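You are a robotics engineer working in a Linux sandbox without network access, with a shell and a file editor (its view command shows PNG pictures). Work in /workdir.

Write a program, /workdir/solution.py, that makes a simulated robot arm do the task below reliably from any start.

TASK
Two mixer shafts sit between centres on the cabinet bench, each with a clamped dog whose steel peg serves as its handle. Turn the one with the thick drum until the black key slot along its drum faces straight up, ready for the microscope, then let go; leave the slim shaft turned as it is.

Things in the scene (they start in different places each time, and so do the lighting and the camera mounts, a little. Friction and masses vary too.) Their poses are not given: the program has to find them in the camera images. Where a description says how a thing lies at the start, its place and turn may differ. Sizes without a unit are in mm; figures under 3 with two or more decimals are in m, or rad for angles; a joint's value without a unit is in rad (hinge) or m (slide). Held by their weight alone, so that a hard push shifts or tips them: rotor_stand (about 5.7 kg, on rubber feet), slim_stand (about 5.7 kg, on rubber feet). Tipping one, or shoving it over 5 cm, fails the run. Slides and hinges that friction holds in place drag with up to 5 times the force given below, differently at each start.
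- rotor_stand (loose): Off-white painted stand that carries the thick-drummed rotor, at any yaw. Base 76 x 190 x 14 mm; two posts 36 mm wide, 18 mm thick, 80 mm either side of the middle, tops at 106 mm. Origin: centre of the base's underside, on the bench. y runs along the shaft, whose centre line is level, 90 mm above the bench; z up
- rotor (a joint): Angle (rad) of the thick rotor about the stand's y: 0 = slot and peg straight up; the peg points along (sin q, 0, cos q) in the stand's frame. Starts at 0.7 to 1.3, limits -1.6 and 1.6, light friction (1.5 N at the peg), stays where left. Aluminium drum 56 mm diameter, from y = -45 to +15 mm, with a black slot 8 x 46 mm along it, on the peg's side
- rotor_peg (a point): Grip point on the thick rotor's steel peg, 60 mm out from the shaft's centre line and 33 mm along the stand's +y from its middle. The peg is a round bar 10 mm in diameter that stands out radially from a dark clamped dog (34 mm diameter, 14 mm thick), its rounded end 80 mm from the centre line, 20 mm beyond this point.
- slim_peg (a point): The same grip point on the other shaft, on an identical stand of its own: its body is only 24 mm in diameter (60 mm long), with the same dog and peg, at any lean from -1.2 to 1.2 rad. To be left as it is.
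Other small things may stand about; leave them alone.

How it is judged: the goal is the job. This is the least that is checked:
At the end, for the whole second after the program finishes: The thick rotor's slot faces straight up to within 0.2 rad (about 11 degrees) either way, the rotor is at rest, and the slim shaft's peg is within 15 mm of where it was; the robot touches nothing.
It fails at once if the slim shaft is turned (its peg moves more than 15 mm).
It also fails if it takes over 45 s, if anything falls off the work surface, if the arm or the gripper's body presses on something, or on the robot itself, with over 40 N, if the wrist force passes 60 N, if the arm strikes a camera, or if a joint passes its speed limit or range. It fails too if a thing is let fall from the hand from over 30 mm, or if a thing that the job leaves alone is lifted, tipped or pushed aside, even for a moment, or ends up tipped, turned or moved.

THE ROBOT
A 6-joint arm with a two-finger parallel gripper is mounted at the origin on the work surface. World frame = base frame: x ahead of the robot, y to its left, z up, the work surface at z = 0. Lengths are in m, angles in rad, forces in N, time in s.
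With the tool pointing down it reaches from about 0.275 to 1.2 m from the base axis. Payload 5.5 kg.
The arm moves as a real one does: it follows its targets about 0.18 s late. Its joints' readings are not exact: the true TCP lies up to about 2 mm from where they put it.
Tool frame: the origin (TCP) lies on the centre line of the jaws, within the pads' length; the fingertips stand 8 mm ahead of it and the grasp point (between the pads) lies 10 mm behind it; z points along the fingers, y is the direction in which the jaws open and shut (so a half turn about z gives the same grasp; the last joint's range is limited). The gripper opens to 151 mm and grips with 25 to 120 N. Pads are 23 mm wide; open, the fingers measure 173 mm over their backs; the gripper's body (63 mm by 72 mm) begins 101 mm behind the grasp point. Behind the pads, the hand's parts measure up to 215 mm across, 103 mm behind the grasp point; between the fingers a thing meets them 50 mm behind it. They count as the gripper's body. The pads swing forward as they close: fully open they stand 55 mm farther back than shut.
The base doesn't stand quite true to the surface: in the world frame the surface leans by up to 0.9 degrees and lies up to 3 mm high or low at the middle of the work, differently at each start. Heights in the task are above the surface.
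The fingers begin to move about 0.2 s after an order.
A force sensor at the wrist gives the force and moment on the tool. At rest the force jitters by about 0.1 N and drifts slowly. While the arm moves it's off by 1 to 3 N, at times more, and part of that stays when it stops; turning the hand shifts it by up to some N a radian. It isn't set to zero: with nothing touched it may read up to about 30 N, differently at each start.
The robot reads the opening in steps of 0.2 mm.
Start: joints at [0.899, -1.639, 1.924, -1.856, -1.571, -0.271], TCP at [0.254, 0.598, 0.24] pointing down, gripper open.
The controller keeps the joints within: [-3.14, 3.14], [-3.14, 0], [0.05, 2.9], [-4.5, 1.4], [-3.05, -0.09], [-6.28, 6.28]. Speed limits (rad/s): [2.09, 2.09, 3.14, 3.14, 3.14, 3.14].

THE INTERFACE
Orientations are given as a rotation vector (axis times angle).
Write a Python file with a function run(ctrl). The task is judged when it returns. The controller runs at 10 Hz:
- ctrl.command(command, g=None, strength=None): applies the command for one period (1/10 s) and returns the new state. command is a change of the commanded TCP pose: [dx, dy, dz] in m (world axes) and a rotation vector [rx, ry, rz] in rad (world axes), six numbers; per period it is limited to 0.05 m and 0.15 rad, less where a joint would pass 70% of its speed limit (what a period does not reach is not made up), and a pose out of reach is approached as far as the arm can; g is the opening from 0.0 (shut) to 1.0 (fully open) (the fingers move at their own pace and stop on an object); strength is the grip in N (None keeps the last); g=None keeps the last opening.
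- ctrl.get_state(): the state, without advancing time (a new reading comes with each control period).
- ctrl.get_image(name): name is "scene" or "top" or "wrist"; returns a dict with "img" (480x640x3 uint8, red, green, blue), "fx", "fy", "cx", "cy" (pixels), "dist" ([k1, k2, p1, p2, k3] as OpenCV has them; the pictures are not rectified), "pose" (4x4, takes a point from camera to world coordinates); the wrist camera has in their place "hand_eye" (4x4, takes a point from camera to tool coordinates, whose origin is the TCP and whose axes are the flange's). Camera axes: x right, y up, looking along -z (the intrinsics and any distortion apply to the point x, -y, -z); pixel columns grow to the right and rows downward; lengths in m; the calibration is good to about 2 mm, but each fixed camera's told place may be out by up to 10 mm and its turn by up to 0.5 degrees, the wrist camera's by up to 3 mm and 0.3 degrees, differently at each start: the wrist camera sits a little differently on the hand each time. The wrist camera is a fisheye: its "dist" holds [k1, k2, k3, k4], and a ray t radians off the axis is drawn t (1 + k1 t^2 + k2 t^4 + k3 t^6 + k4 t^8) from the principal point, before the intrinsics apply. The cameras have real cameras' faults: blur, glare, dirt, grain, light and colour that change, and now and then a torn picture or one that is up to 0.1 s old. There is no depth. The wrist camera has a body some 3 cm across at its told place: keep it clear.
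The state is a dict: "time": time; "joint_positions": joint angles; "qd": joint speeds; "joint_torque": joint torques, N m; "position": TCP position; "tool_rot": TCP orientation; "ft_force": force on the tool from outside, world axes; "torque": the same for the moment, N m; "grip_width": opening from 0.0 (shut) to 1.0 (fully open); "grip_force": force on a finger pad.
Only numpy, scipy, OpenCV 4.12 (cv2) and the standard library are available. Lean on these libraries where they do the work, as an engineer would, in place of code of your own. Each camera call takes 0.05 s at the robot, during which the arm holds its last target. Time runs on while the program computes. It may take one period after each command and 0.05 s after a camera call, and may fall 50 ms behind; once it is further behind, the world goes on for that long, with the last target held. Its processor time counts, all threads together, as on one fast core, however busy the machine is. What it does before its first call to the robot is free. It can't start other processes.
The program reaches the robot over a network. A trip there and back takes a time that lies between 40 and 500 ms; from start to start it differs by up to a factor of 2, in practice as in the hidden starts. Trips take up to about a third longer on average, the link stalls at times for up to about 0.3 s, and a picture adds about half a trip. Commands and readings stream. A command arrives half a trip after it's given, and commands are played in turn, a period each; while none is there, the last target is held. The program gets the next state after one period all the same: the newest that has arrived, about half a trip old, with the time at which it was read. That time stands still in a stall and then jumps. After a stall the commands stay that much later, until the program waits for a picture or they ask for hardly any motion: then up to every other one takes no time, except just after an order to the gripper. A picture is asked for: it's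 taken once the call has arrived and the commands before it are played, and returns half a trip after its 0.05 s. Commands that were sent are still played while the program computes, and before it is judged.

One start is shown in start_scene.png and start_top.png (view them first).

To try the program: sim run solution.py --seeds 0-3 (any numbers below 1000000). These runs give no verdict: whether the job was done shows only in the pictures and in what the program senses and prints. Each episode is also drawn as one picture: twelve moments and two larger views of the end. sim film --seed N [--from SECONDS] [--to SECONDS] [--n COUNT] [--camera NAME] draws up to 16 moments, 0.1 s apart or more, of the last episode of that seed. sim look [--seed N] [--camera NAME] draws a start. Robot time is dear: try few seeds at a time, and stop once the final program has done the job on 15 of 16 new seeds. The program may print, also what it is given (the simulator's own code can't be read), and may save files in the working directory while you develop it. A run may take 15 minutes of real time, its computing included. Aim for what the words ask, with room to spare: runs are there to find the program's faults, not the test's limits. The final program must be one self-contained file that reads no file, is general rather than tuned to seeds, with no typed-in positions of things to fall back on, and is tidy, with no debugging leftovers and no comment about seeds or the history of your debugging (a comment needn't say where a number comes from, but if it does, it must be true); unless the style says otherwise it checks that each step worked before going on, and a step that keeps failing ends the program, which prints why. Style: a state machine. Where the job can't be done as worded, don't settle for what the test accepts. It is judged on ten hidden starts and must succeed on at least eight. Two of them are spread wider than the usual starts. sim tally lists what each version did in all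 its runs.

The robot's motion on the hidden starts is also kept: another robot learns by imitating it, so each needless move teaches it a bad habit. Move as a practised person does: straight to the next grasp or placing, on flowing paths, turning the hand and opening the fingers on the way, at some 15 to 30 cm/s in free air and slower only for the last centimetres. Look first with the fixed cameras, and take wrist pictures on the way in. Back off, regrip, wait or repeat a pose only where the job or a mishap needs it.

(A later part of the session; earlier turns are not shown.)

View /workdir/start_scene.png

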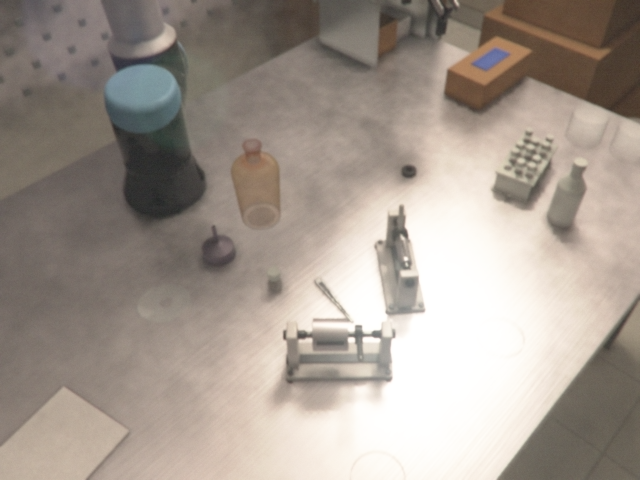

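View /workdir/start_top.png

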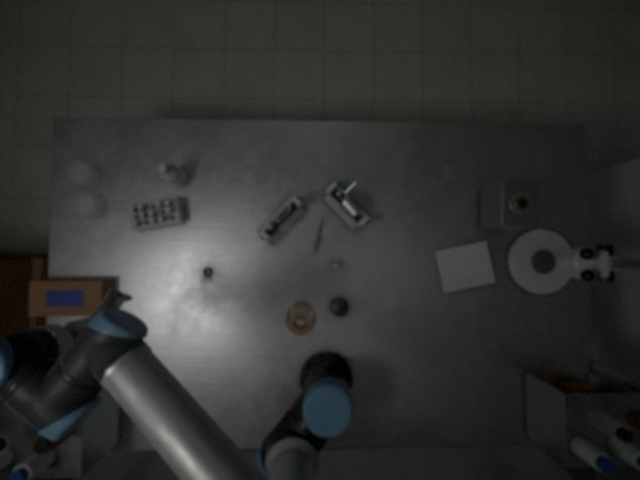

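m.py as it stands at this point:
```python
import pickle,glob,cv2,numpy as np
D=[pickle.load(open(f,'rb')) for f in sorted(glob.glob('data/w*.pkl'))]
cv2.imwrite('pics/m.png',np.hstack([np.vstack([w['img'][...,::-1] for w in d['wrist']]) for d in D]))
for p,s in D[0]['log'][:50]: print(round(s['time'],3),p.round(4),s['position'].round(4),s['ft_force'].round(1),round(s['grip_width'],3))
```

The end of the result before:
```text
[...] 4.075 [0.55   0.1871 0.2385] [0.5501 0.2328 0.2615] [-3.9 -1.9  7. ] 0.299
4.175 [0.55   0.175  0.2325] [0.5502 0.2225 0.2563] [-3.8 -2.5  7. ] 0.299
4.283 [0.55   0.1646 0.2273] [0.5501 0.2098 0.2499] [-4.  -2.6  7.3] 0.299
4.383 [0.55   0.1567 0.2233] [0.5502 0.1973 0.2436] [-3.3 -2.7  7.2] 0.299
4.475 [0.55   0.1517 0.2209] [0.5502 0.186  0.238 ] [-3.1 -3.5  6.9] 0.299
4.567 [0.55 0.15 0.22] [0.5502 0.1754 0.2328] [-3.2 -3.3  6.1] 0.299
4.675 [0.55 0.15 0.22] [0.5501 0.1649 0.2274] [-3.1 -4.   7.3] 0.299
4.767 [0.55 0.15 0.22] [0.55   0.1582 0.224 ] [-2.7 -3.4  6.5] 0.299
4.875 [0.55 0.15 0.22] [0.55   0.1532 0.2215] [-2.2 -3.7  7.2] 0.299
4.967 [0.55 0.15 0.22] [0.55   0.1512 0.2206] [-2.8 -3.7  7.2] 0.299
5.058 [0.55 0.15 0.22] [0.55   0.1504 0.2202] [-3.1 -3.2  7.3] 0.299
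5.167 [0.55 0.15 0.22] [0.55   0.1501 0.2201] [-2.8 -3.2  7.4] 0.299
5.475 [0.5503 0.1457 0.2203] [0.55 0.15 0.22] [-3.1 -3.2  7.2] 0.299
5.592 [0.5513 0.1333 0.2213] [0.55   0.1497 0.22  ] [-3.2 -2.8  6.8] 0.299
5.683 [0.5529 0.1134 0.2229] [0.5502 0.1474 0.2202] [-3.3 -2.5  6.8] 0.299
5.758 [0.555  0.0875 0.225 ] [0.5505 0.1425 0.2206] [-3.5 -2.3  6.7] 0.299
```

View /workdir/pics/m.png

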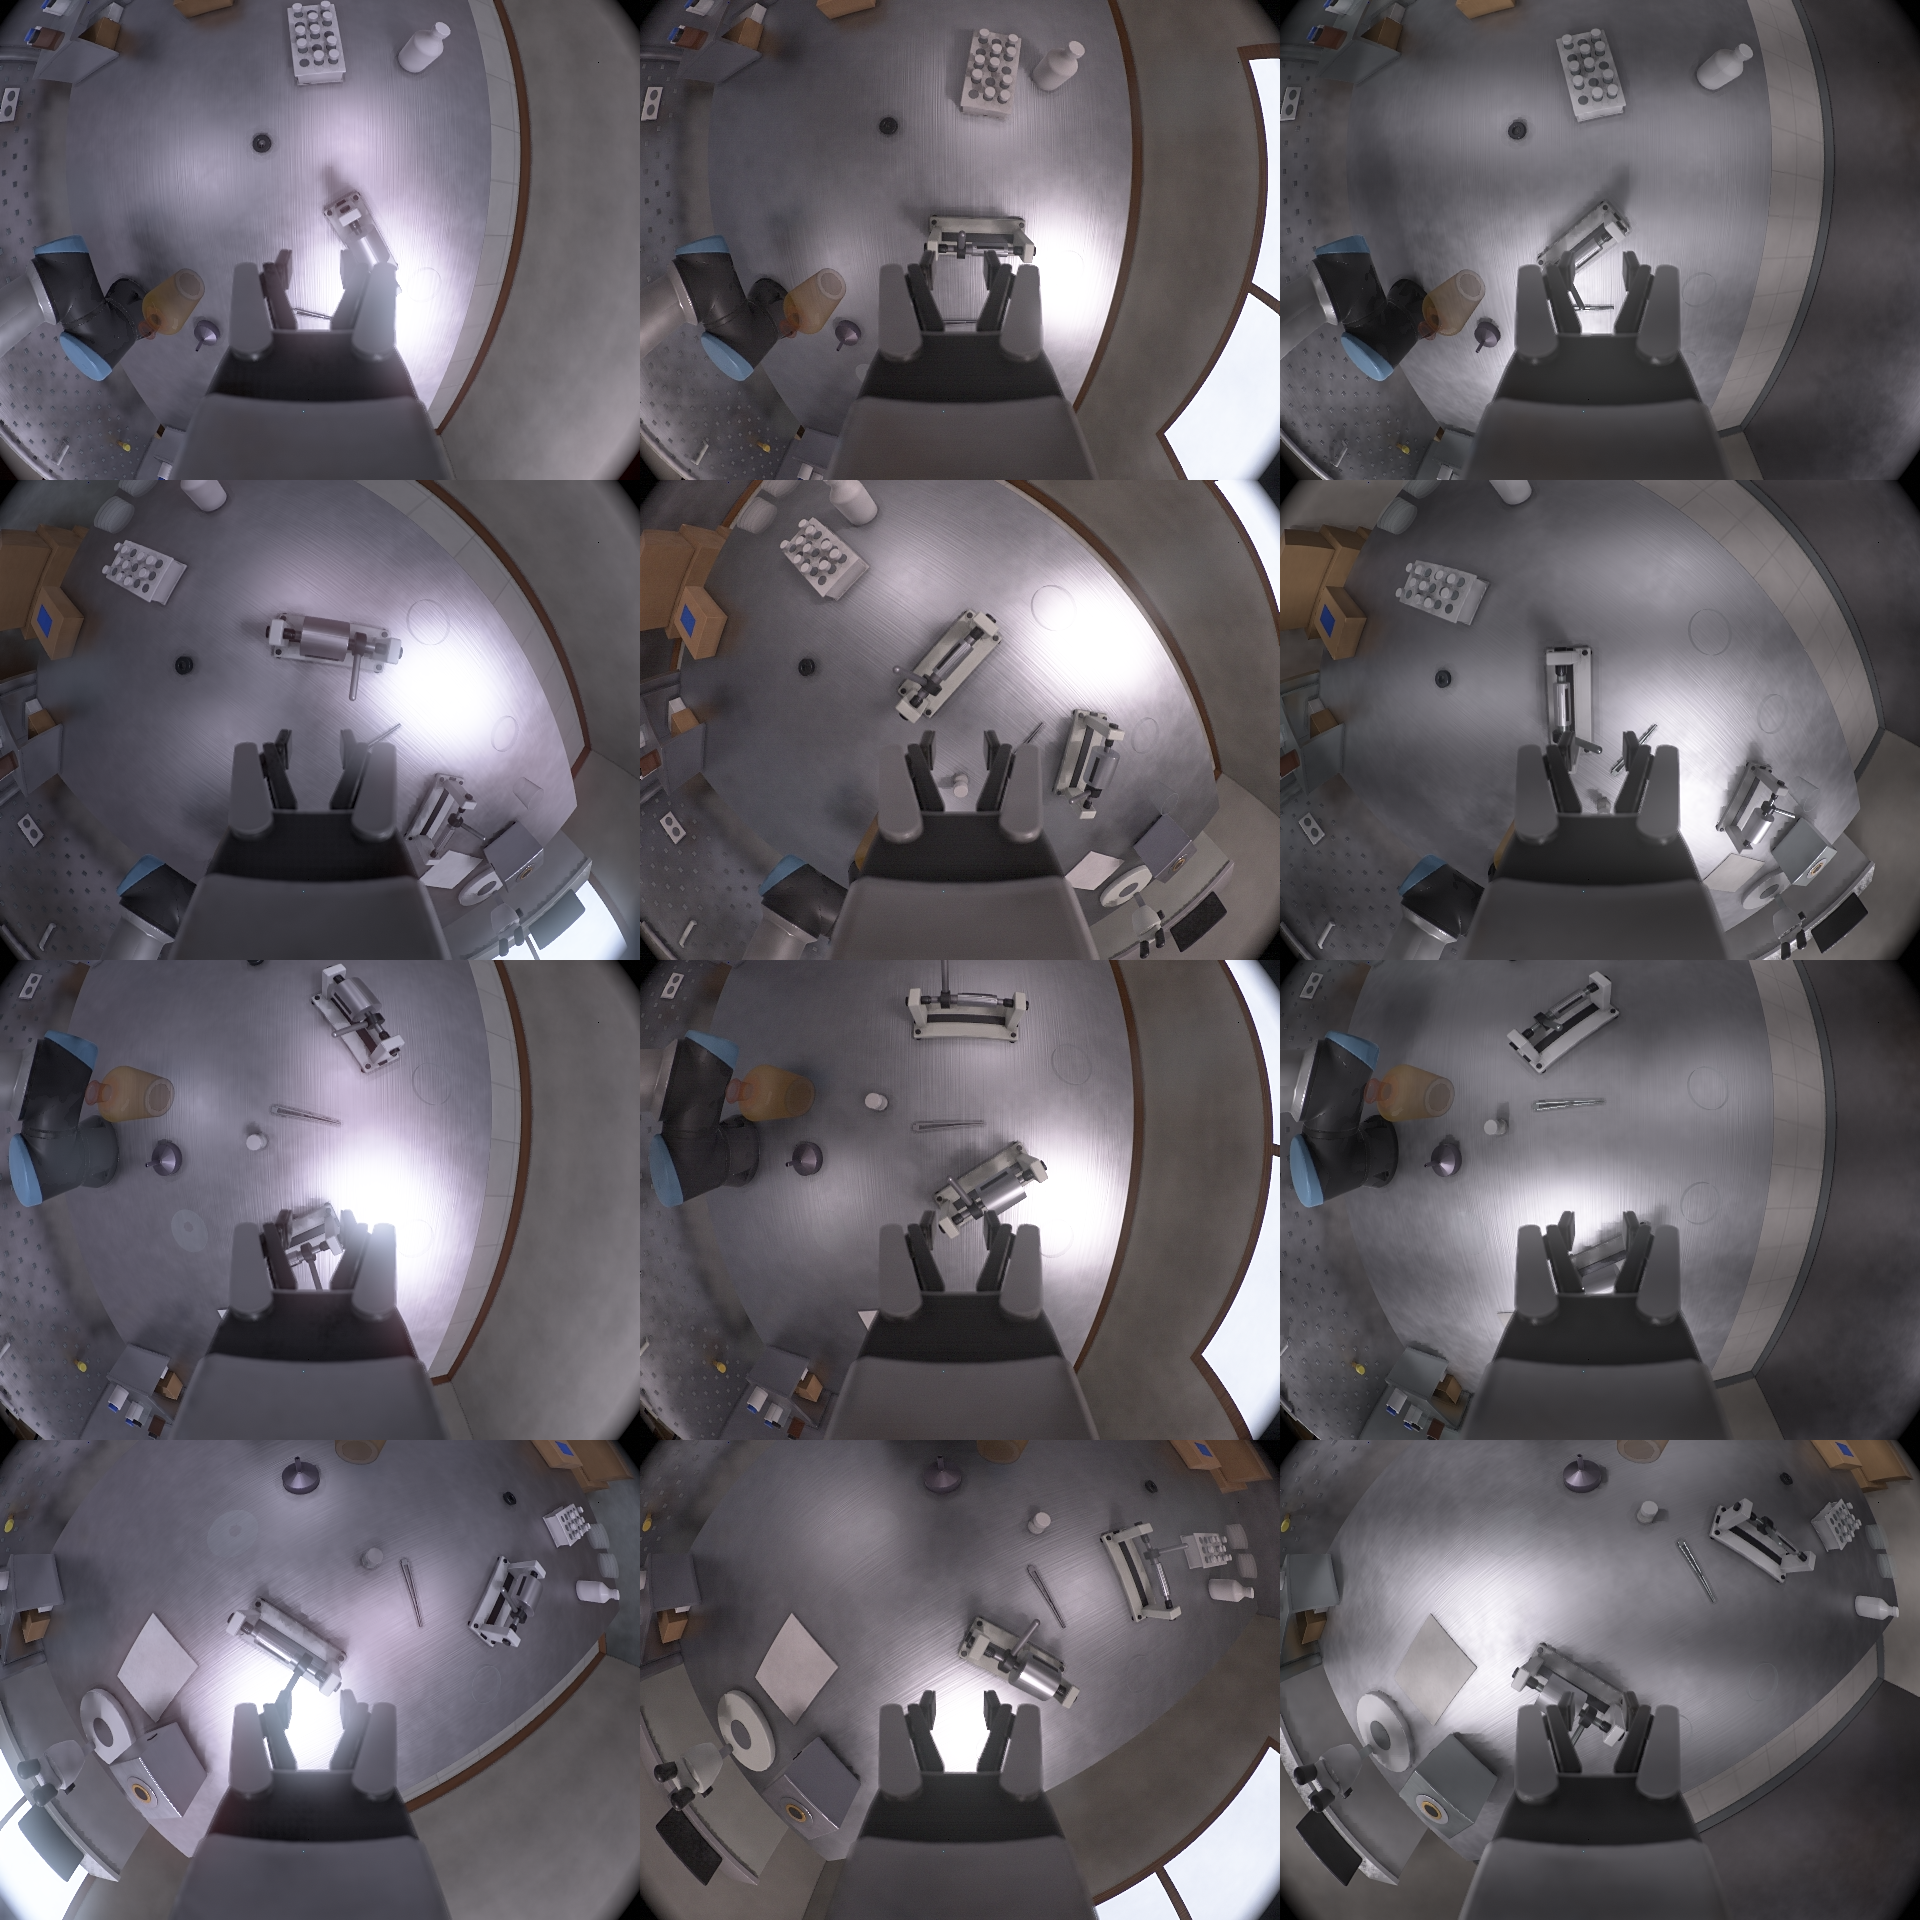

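```bash
cd /workdir; cat > m.py <<'E'
import pickle,glob,cv2,numpy as np
D=[pickle.load(open(f,'rb')) for f in sorted(glob.glob('data/w*.pkl'))]
L=[(0,1,333,170),(1,1,308,186),(1,2,350,228),(1,3,378,220),(1,2,328,80),(0,2,355,80),(2,2,280,80),(1,1,450,282),(2,1,290,225)]
ims=[cv2.resize(D[a]['wrist'][b]['img'][y-80:y+80,x-80:x+80,::-1],None,fx=4,fy=4,interpolation=cv2.INTER_CUBIC) for a,b,x,y in L]
cv2.imwrite('pics/m.png',np.vstack([np.hstack(ims[i:i+3]) for i in (0,3,6)]))
E
python3 m.py
```

View /workdir/pics/m.png

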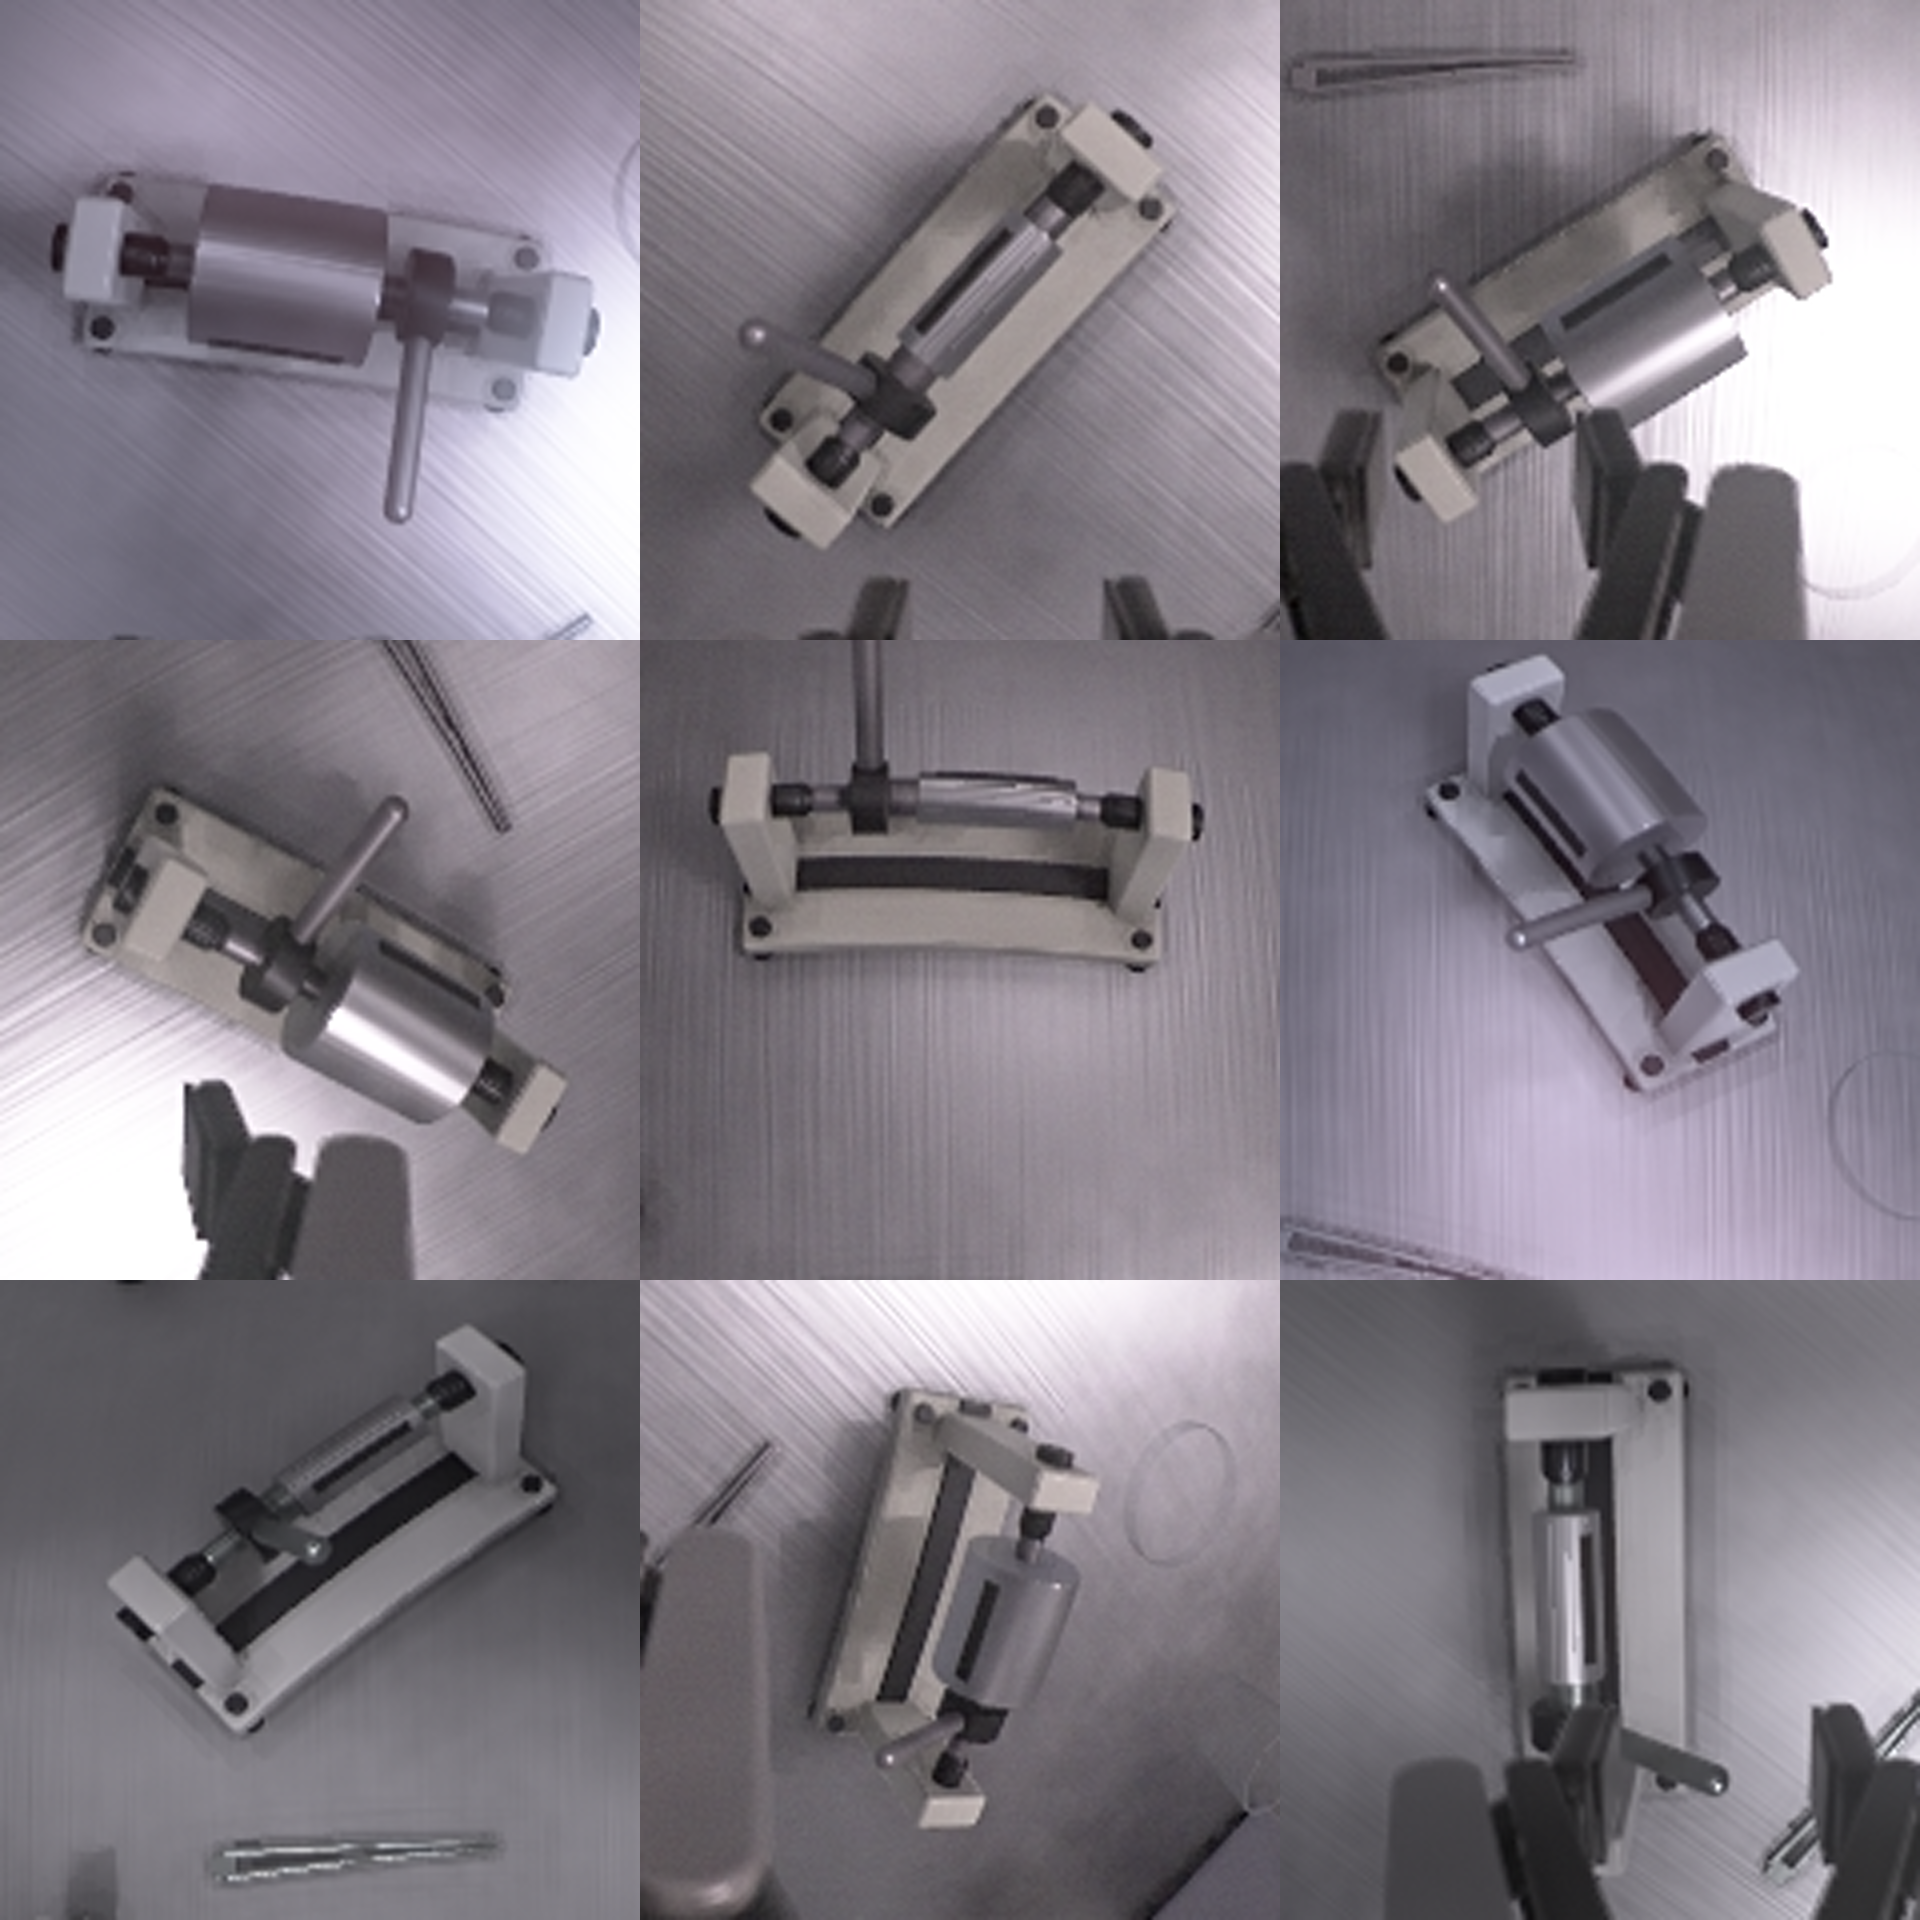

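```bash
cd /workdir; cat > vis.py <<'E'
from dataclasses import dataclass, replace
from functools import lru_cache

import cv2
import numpy as np
from scipy import ndimage
from scipy.spatial.transform import Rotation

cv2.setNumThreads(1)

# ---------------------------------------------------------------- the stands

MM = 1e-3
SHAFT_Z = 90 * MM
PEG_Y = 33 * MM


@dataclass(frozen=True)
class Stand:
    """A stand's pose, its rotor's angle q, and which of the two shafts it carries."""
    x: float
    y: float
    z: float = 0.0
    yaw: float = 0.0
    q: float = None
    thick: bool = None

    @property
    def origin(self):
        return np.array([self.x, self.y, self.z])

    @property
    def axes(self):
        c, s = np.cos(self.yaw), np.sin(self.yaw)
        return np.array([[c, -s, 0], [s, c, 0], [0, 0, 1]])

    def to_world(self, points):
        return np.asarray(points) @ self.axes.T + self.origin

    def to_local(self, points):
        return (points - self.origin) @ self.axes

    def moved(self, dx=0.0, dy=0.0, dz=0.0, dyaw=0.0):
        return replace(self, x=self.x + dx, y=self.y + dy, z=self.z + dz, yaw=self.yaw + dyaw)


def turned(points, q):
    """Stand-frame places, at rotor angle q, of rotor points given for q = 0."""
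    c, s = np.cos(q), np.sin(q)
    hub = np.array([0, 0, SHAFT_Z])
    return (np.asarray(points) - hub) @ np.array([[c, 0, -s], [0, 1, 0], [s, 0, c]]) + hub


@dataclass(frozen=True)
class Part:
    """A convex piece of a stand. A flat piece has a normal and shows from that side only."""
    points: np.ndarray
    dark: bool = False
    normal: tuple = None
    turns: bool = False


def block(xs, ys, zs):
    return np.array([(x, y, z) for x in xs for y in ys for z in zs]) * MM


def circle(diameter, n):
    a = np.arange(n) * 2 * np.pi / n
    return np.c_[np.cos(a), np.sin(a)] * diameter / 2


def barrel(diameter, ys):
    ring = circle(diameter, 24 if diameter > 30 else 12)
    return np.array([(u, y, 90 + v) for u, v in ring for y in ys]) * MM


def faces(xs, ys, zs):
    sides = [Part(block([x], ys, zs), normal=(n, 0, 0)) for x, n in zip(xs, (-1, 1))]
    ends = [Part(block(xs, [y], zs), normal=(0, n, 0)) for y, n in zip(ys, (-1, 1))]
    return sides + ends + [Part(block(xs, ys, zs[1:]), normal=(0, 0, 1))]


BASE = faces((-38, 38), (-95, 95), (3, 14)) + [Part(block((-8, 8), (-93, 93), [14]), dark=True)] + [
    Part(np.array([(x + u, y + v, z) for u, v in circle(10, 8) for z in (14, 16)]) * MM, dark=True)
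    for x in (-28, 28) for y in (-85, 85)]
PEG = Part(np.array([(u, 33 + v, 90 + r) for d, r in ((10, 17), (10, 75), (7, 78.5), (1, 80))
                     for u, v in circle(d, 12)]) * MM, turns=True)


@lru_cache
def slices(thick):
    """What stands on the base, as (y from, y to, parts) in mm; thick=None gives what is
    common to both stands, either way round."""
    def round_part(diameter, y0, y1, dark=False):
        return y0, y1, [Part(barrel(diameter, (y0, y1)), dark)]

    out = [(y, y + 18, faces((-18, 18), (y, y + 18), (14, 106))) for y in (-89, 71)]
    out += [round_part(18, y0, y1, True) for y0, y1 in ((-95, -89), (-71, -56), (56, 71), (89, 95))]
    if thick is None:
        return out + [round_part(20, -56, 56)]
    diameter = 56 if thick else 24
    drum, dog = round_part(diameter, -45, 15), round_part(34, 26, 40, True)
    half = 4 if thick else 2.5
    drum[2].append(Part(block((-half, half), (-38, 8), [90 + diameter / 2]), True, (0, 0, 1), True))
    dog[2].append(PEG)
    return out + [drum, dog] + [round_part(13, *ys) for ys in ((-56, -45), (15, 26), (40, 56))]


def parts_back_to_front(stand, eye):
    """(part, its points in the stand's frame) for what faces an eye given in that frame."""
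    eye_y = eye[1] / MM
    layers = sorted(slices(stand.thick), key=lambda s: -max(s[0] - eye_y, eye_y - s[1]))
    rotor_eye = None if stand.q is None else turned(eye, -stand.q)
    out = []
    for part in BASE + [p for layer in layers for p in layer[2]]:
        seen_from = rotor_eye if part.turns else eye
        if seen_from is None or (part.normal and np.dot(seen_from - part.points[0], part.normal) <= 0):
            continue
        behind_dog = part is PEG and seen_from[2] < part.points[0, 2]
        out.insert(len(out) - behind_dog, (part, turned(part.points, stand.q) if part.turns else part.points))
    return out


# ---------------------------------------------------------------- pictures

HAND_IN_PICTURE = np.array([
    (165, 480), (198, 395), (226, 345), (228, 262), (262, 258), (276, 246), (296, 246), (302, 326),
    (326, 326), (335, 246), (356, 246), (370, 258), (400, 260), (403, 350), (424, 398), (456, 480)])


class View:
    """One picture: its camera model and its field of edge directions."""

    def __init__(self, picture, tool_pose=None):
        self.fisheye = "hand_eye" in picture
        pose = tool_pose @ picture["hand_eye"] if self.fisheye else np.asarray(picture["pose"])
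        self.eye, self.axes = pose[:3, 3], pose[:3, :3] * [1, -1, -1]
        self.focal = np.array([picture["fx"], picture["fy"]])
        self.centre = np.array([picture["cx"], picture["cy"]])
        self.dist = np.asarray(picture["dist"], float)
        grey = cv2.cvtColor(picture["img"].astype(np.float32), cv2.COLOR_RGB2GRAY)
        level = np.log(cv2.GaussianBlur(grey, (0, 0), 0.7) + 10)
        gx, gy = (cv2.Scharr(level, -1, *d, scale=1 / 32) for d in ((1, 0), (0, 1)))
        self.clear = np.ones(grey.shape, np.float32)
        if self.fisheye:
            cv2.fillPoly(self.clear, [HAND_IN_PICTURE], 0)
        gain = self.clear / (cv2.magnitude(gx, gy) + (0.05 if self.fisheye else 0.04))
        self.gradient = cv2.merge([gx * self.clear, gy * self.clear])
        self.edges = cv2.merge([gx * gain, gy * gain])

    def project(self, points):
        p = (points - self.eye) @ self.axes
        if self.fisheye:
            r = np.hypot(p[..., 0], p[..., 1]) + 1e-12
            t = np.arctan2(r, p[..., 2])
            scale = t * np.polyval([*self.dist[::-1], 1], t * t) / r
        else:
            r2 = (p[..., 0] ** 2 + p[..., 1] ** 2) / p[..., 2] ** 2
            scale = (1 + r2 * (self.dist[0] + r2 * (self.dist[1] + r2 * self.dist[4]))) / p[..., 2]
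        return p[..., :2] * scale[..., None] * self.focal + self.centre


def sample(field, pixels):
    """Values of a field at a 2-D array of pixels; zero outside the picture."""
    return cv2.remap(field, pixels.astype(np.float32), None, cv2.INTER_LINEAR)


class Outline:
    """Points on the edges that a stand would show in a view, with their outward normals."""

    def __init__(self, view, stand, spacing):
        parts = parts_back_to_front(stand, stand.to_local(view.eye))
        corners = np.vstack([points for _, points in parts])
        pixels = view.project(stand.to_world(corners)).astype(np.float32)
        low = pixels.min(0) - 2
        canvas = np.zeros(((pixels.max(0) + 3 - low) * 2).astype(int)[::-1], np.uint8)
        on_canvas = ((pixels - low) * 32).astype(np.int32)
        starts, ends, owners, first = [], [], [], 0
        for k, (_, points) in enumerate(parts):
            hull = (cv2.convexHull(pixels[first:first + len(points)], returnPoints=False)[:, 0] + first).tolist()
            cv2.fillConvexPoly(canvas, on_canvas[hull], k, shift=4)
            starts += hull
            ends += hull[1:] + hull[:1]
            owners += [k] * len(hull)
            first += len(points)
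        starts, ends = np.array(starts), np.array(ends)
        along = pixels[ends] - pixels[starts]
        lengths = np.linalg.norm(along, axis=1) + 1e-6
        run = np.cumsum(lengths)
        marks = np.arange(spacing / 2, run[-1] - 1e-3, spacing)
        side = np.searchsorted(run, marks)
        back = ((run[side] - marks) / lengths[side])[:, None]
        points = corners[starts[side]] * back + corners[ends[side]] * (1 - back)
        normals = along[side, ::-1] * np.float32([1, -1]) / lengths[side, None]
        pixels = view.project(stand.to_world(points))
        owner = np.array(owners)[side]
        col, row = np.rint((pixels - 0.6 * normals - low) * 2).astype(int).T
        shown = canvas[row.clip(0, canvas.shape[0] - 1), col.clip(0, canvas.shape[1] - 1)] <= owner
        self.view, self.spacing = view, spacing
        self.points, self.normals = points[shown], normals[shown]
        self.pixels = pixels[shown].astype(np.float32)
        self.dark = np.array([part.dark for part, _ in parts])[owner[shown]]
        self.turns = np.array([part.turns for part, _ in parts])[owner[shown]]

    def support(self, shifts=np.zeros((1, 1, 2), np.float32), field=None):
        """How well the picture bears out each point (columns) under each pixel shift (rows).
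        The mean is zero on random texture."""
        g = sample(self.view.edges if field is None else field, self.pixels + shifts)
        nx, ny = self.normals.T
        across, along = g[..., 0] * nx + g[..., 1] * ny, g[..., 0] * ny - g[..., 1] * nx
        return np.where(self.dark, across, np.abs(across) - np.abs(along))


def fit_edges(view, stand, reaches=(4, 3, 2, 1.5, 1.5)):
    """Pull the outline onto the nearest picture edges, looking so many pixels to each side."""
    for reach in reaches:
        line = Outline(view, stand, 2.0)
        steps = np.arange(-reach, reach + 0.01, 0.25)
        profile = line.support(steps[:, None, None] * line.normals, view.gradient)
        best = np.argmax(profile * np.exp(-0.5 * (steps / reach) ** 2)[:, None], axis=0)
        strength = profile[best, np.arange(len(best))].clip(0) * (np.abs(steps[best]) < reach)
        gaps, trust = steps[best], strength / (strength + 0.05)
        units = np.array([MM, MM, MM, 0.01, 0.01])
        nudged = [stand.moved(*d).to_world(line.points) for d in np.diag(units[:4])]
        nudged.append(stand.to_world(np.where(line.turns[:, None], turned(line.points, units[4]), line.points)))
        jac = ((view.project(np.array(nudged)) - line.pixels) * line.normals).sum(-1).T
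        change = np.zeros(5)
        for _ in range(4):
            weight = trust / (1 + ((gaps - jac @ change) / (0.35 * reach)) ** 2)
            change = np.linalg.solve(jac.T * weight @ jac + 0.02 * np.eye(5), jac.T * weight @ gaps)
        change *= units
        stand = stand.moved(*change[:4])
        if stand.q is not None:
            stand = replace(stand, q=stand.q + change[4])
    return stand


def grid(reach, step):
    ticks = np.arange(-reach, reach + step / 2, step)
    return np.stack(np.meshgrid(ticks, ticks, [0.0], indexing="ij"), -1)[:, :, 0]


def slide(view, stand, offsets, spacing):
    """Edge support, in pixels of outline, for a stand shifted by each of a grid of offsets."""
    middle = stand.origin + [0, 0, 0.05]
    shifts = view.project(middle + offsets.reshape(-1, 1, 3)) - view.project(middle)
    support = Outline(view, stand, spacing).support(shifts.astype(np.float32))
    return ((support - CHANCE).sum(1) * spacing).reshape(offsets.shape[:2])

CHANCE = 0.1

def peak(scores):
    return np.unravel_index(np.argmax(scores), scores.shape)


def busy_spots(views, count=5):
    """Places within the arm's reach where all views show many edges."""
    step = 0.005
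    xs, ys = np.arange(0.25, 0.95, step), np.arange(-0.55, 0.55, step)
    places = np.stack(np.meshgrid(xs, ys, [0.05], indexing="ij"), -1)[:, :, 0]
    busy = 1.0
    for view in views:
        energy = sample((view.edges ** 2).sum(-1), view.project(places))
        busy = busy * cv2.GaussianBlur(energy, (0, 0), 0.035 / step)
    spots = []
    for _ in range(count):
        spots.append(places[peak(busy)])
        busy[np.linalg.norm(places - spots[-1], axis=-1) < 0.13] = 0
    return spots


def match_frame(views, spot):
    """Best fit of the bare stand near a spot: (score, the stand as each view places it)."""
    offsets, yaws = grid(0.045, 0.005), np.radians(np.arange(0, 180, 10))
    scores = np.array([[slide(view, Stand(*spot[:2], yaw=yaw), offsets, view.focal[0] / 100) for yaw in yaws]
                       for view in views])
    slack = 2
    total = ndimage.maximum_filter(scores, (1, 1, 2 * slack + 1, 2 * slack + 1)).sum(0)
    k, i, j = peak(total)
    near = np.s_[max(i - slack, 0):i + slack + 1, max(j - slack, 0):j + slack + 1]
    return total[k, i, j], [Stand(*spot[:2], yaw=yaws[k]).moved(*offsets[near][peak(s[k][near])]) for s in scores]
E
cat > t1.py <<'E'
import pickle,glob,time
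from vis import *
def draw(pic,view,st,half,z,dots=True):
    c=view.project(st.origin+[0,0,.06]); M=np.array([[z,0,(half-c[0])*z],[0,z,(half-c[1])*z]])
    im=cv2.warpAffine(pic['img'][...,::-1].copy(),M,(int(2*half*z),)*2,flags=cv2.INTER_CUBIC)
    im=np.clip(im*(230/np.percentile(im,99)),0,255).astype(np.uint8)
    o=Outline(view,st,1.5)
    if dots:
      for p,d in zip(o.pixels,o.dark): cv2.circle(im,tuple(np.rint(M@[*p,1]).astype(int)),1 if z>3.9 else 0,(0,255,255) if d else (0,255,0),-1)
    return im
def mont(ims,n,f='pics/m.png'):
    ims=ims+[ims[0]*0]*(-len(ims)%n)
    cv2.imwrite(f,np.vstack([np.hstack(ims[i:i+n]) for i in range(0,len(ims),n)]))
if __name__=='__main__':
  ims=[]
  for f in sorted(glob.glob('data/s*.pkl')):
    d=pickle.load(open(f,'rb')); t=time.process_time()
    V=[View(d[n][0]) for n in('scene','top')]
    sp=busy_spots(V); r=[match_frame(V,s) for s in sp]
    print(f,round(time.process_time()-t,2),[(int(a),round(b[0].x,2),round(b[0].y,2)) for a,b in r])
    r.sort(key=lambda a:-a[0])
    for a,b in r[:2]: ims+=[draw(d['scene'][0],V[0],b[0],80,1.5),draw(d['top'][0],V[1],b[1],40,3)]
  mont(ims,8)
E
export OMP_NUM_THREADS=1; python3 t1.py
```

View /workdir/pics/m.png

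```text
data/s00.pkl 0.29 [(50, np.float64(0.22), np.float64(-0.01)), (289, np.float64(0.56), np.float64(-0.16)), (114, np.float64(0.55), np.float64(0.57)), (144, np.float64(0.51), np.float64(0.08)), (3, np.float64(0.62), np.float64(-0.15))]
data/s01.pkl 0.28 [(202, np.float64(0.63), np.float64(0.2)), (506, np.float64(0.54), np.float64(-0.19)), (19, np.float64(0.23), np.float64(-0.01)), (26, np.float64(0.51), np.float64(0.53)), (-7, np.float64(0.71), np.float64(0.07))]
data/s02.pkl 0.27 [(408, np.float64(0.62), np.float64(-0.11)), (447, np.float64(0.52), np.float64(0.21)), (41, np.float64(0.22), np.float64(-0.01)), (13, np.float64(0.54), np.float64(0.56)), (87, np.float64(0.49), np.float64(0.18))]
data/s03.pkl 0.28 [(451, np.float64(0.51), np.float64(0.19)), (551, np.float64(0.54), np.float64(-0.27)), (5, np.float64(0.23), np.float64(-0.02)), (29, np.float64(0.57), np.float64(0.52)), (-22, np.float64(0.55), np.float64(-0.34))]
data/s04.pkl 0.27 [(189, np.float64(0.58), np.float64(0.28)), (33, np.float64(0.55), np.float64(0.56)), (447, np.float64(0.53), np.float64(-0.2)), (27, np.float64(0.21), np.float64(-0.07)), (-8, np.float64(0.5), np.float64(0.47))]
data/s05.pkl 0.27 [(309, np.float64(0.48), np.float64(-0.1)), (319, np.float64(0.54), np.float64(0.23)), (84, np.float64(0.57), np.float64(0.57)), (26, np.float64(0.22), np.float64(-0.02)), (94, np.float64(0.59), np.float64(0.14))]
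data/s06.pkl 0.27 [(370, np.float64(0.46), np.float64(0.12)), (350, np.float64(0.55), np.float64(-0.2)), (43, np.float64(0.53), np.float64(0.51)), (8, np.float64(0.22), np.float64(-0.07)), (-7, np.float64(0.42), np.float64(0.06))]
data/s07.pkl 0.29 [(54, np.float64(0.6), np.float64(0.56)), (462, np.float64(0.54), np.float64(0.27)), (291, np.float64(0.48), np.float64(-0.24)), (-30, np.float64(0.22), np.float64(-0.01)), (-6, np.float64(0.4), np.float64(-0.25))]
data/s08.pkl 0.27 [(336, np.float64(0.47), np.float64(0.25)), (575, np.float64(0.58), np.float64(-0.2)), (18, np.float64(0.6), np.float64(0.52)), (158, np.float64(0.51), np.float64(0.25)), (-12, np.float64(0.23), np.float64(-0.03))]
data/s09.pkl 0.29 [(423, np.float64(0.57), np.float64(0.19)), (254, np.float64(0.49), np.float64(-0.1)), (23, np.float64(0.22), np.float64(-0.01)), (72, np.float64(0.56), np.float64(0.57)), (-13, np.float64(0.61), np.float64(-0.17))]
data/s10.pkl 0.28 [(297, np.float64(0.67), np.float64(0.25)), (513, np.float64(0.57), np.float64(-0.2)), (33, np.float64(0.2), np.float64(-0.02)), (37, np.float64(0.56), np.float64(0.53)), (-4, np.float64(0.72), np.float64(0.19))]
data/s11.pkl 0.28 [(157, np.float64(0.39), np.float64(0.26)), (22, np.float64(0.54), np.float64(0.51)), (302, np.float64(0.51), np.float64(-0.17)), (24, np.float64(0.36), np.float64(0.34)), (-41, np.float64(0.21), np.float64(-0.05))]
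data/s12.pkl 0.27 [(252, np.float64(0.59), np.float64(-0.1)), (298, np.float64(0.54), np.float64(0.21)), (26, np.float64(0.24), np.float64(-0.01)), (33, np.float64(0.53), np.float64(0.57)), (19, np.float64(0.48), np.float64(0.3))]
data/s13.pkl 0.28 [(373, np.float64(0.5), np.float64(-0.27)), (291, np.float64(0.56), np.float64(0.23)), (133, np.float64(0.59), np.float64(0.58)), (32, np.float64(0.2), np.float64(-0.02)), (80, np.float64(0.73), np.float64(0.57))]
data/s14.pkl 0.28 [(478, np.float64(0.58), np.float64(0.21)), (478, np.float64(0.62), np.float64(-0.1)), (31, np.float64(0.63), np.float64(0.51)), (-20, np.float64(0.22), np.float64(-0.0)), (21, np.float64(0.56), np.float64(-0.1))]
data/s15.pkl 0.28 [(281, np.float64(0.65), np.float64(0.19)), (358, np.float64(0.53), np.float64(-0.23)), (20, np.float64(0.22), np.float64(-0.01)), (12, np.float64(0.51), np.float64(0.55)), (25, np.float64(0.61), np.float64(0.26))]
data/s16.pkl 0.28 [(37, np.float64(0.55), np.float64(0.55)), (359, np.float64(0.6), np.float64(-0.26)), (452, np.float64(0.52), np.float64(0.19)), (-31, np.float64(0.22), np.float64(-0.02)), (72, np.float64(0.52), np.float64(0.24))]
data/s17.pkl 0.29 [(452, np.float64(0.57), np.float64(0.05)), (410, np.float64(0.49), np.float64(-0.22)), (96, np.float64(0.57), np.float64(0.56)), (47, np.float64(0.24), np.float64(-0.01)), (79, np.float64(0.51), np.float64(-0.25))]
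data/s18.pkl 0.28 [(30, np.float64(0.61), np.float64(0.51)), (282, np.float64(0.56), np.float64(0.22)), (198, np.float64(0.56), np.float64(-0.24)), (5, np.float64(0.22), np.float64(-0.06)), (64, np.float64(0.59), np.float64(0.46))]
data/s19.pkl 0.28 [(406, np.float64(0.55), np.float64(-0.26)), (240, np.float64(0.54), np.float64(0.26)), (60, np.float64(0.6), np.float64(0.56)), (-14, np.float64(0.24), np.float64(-0.09)), (-5, np.float64(0.55), np.float64(0.22))]
```

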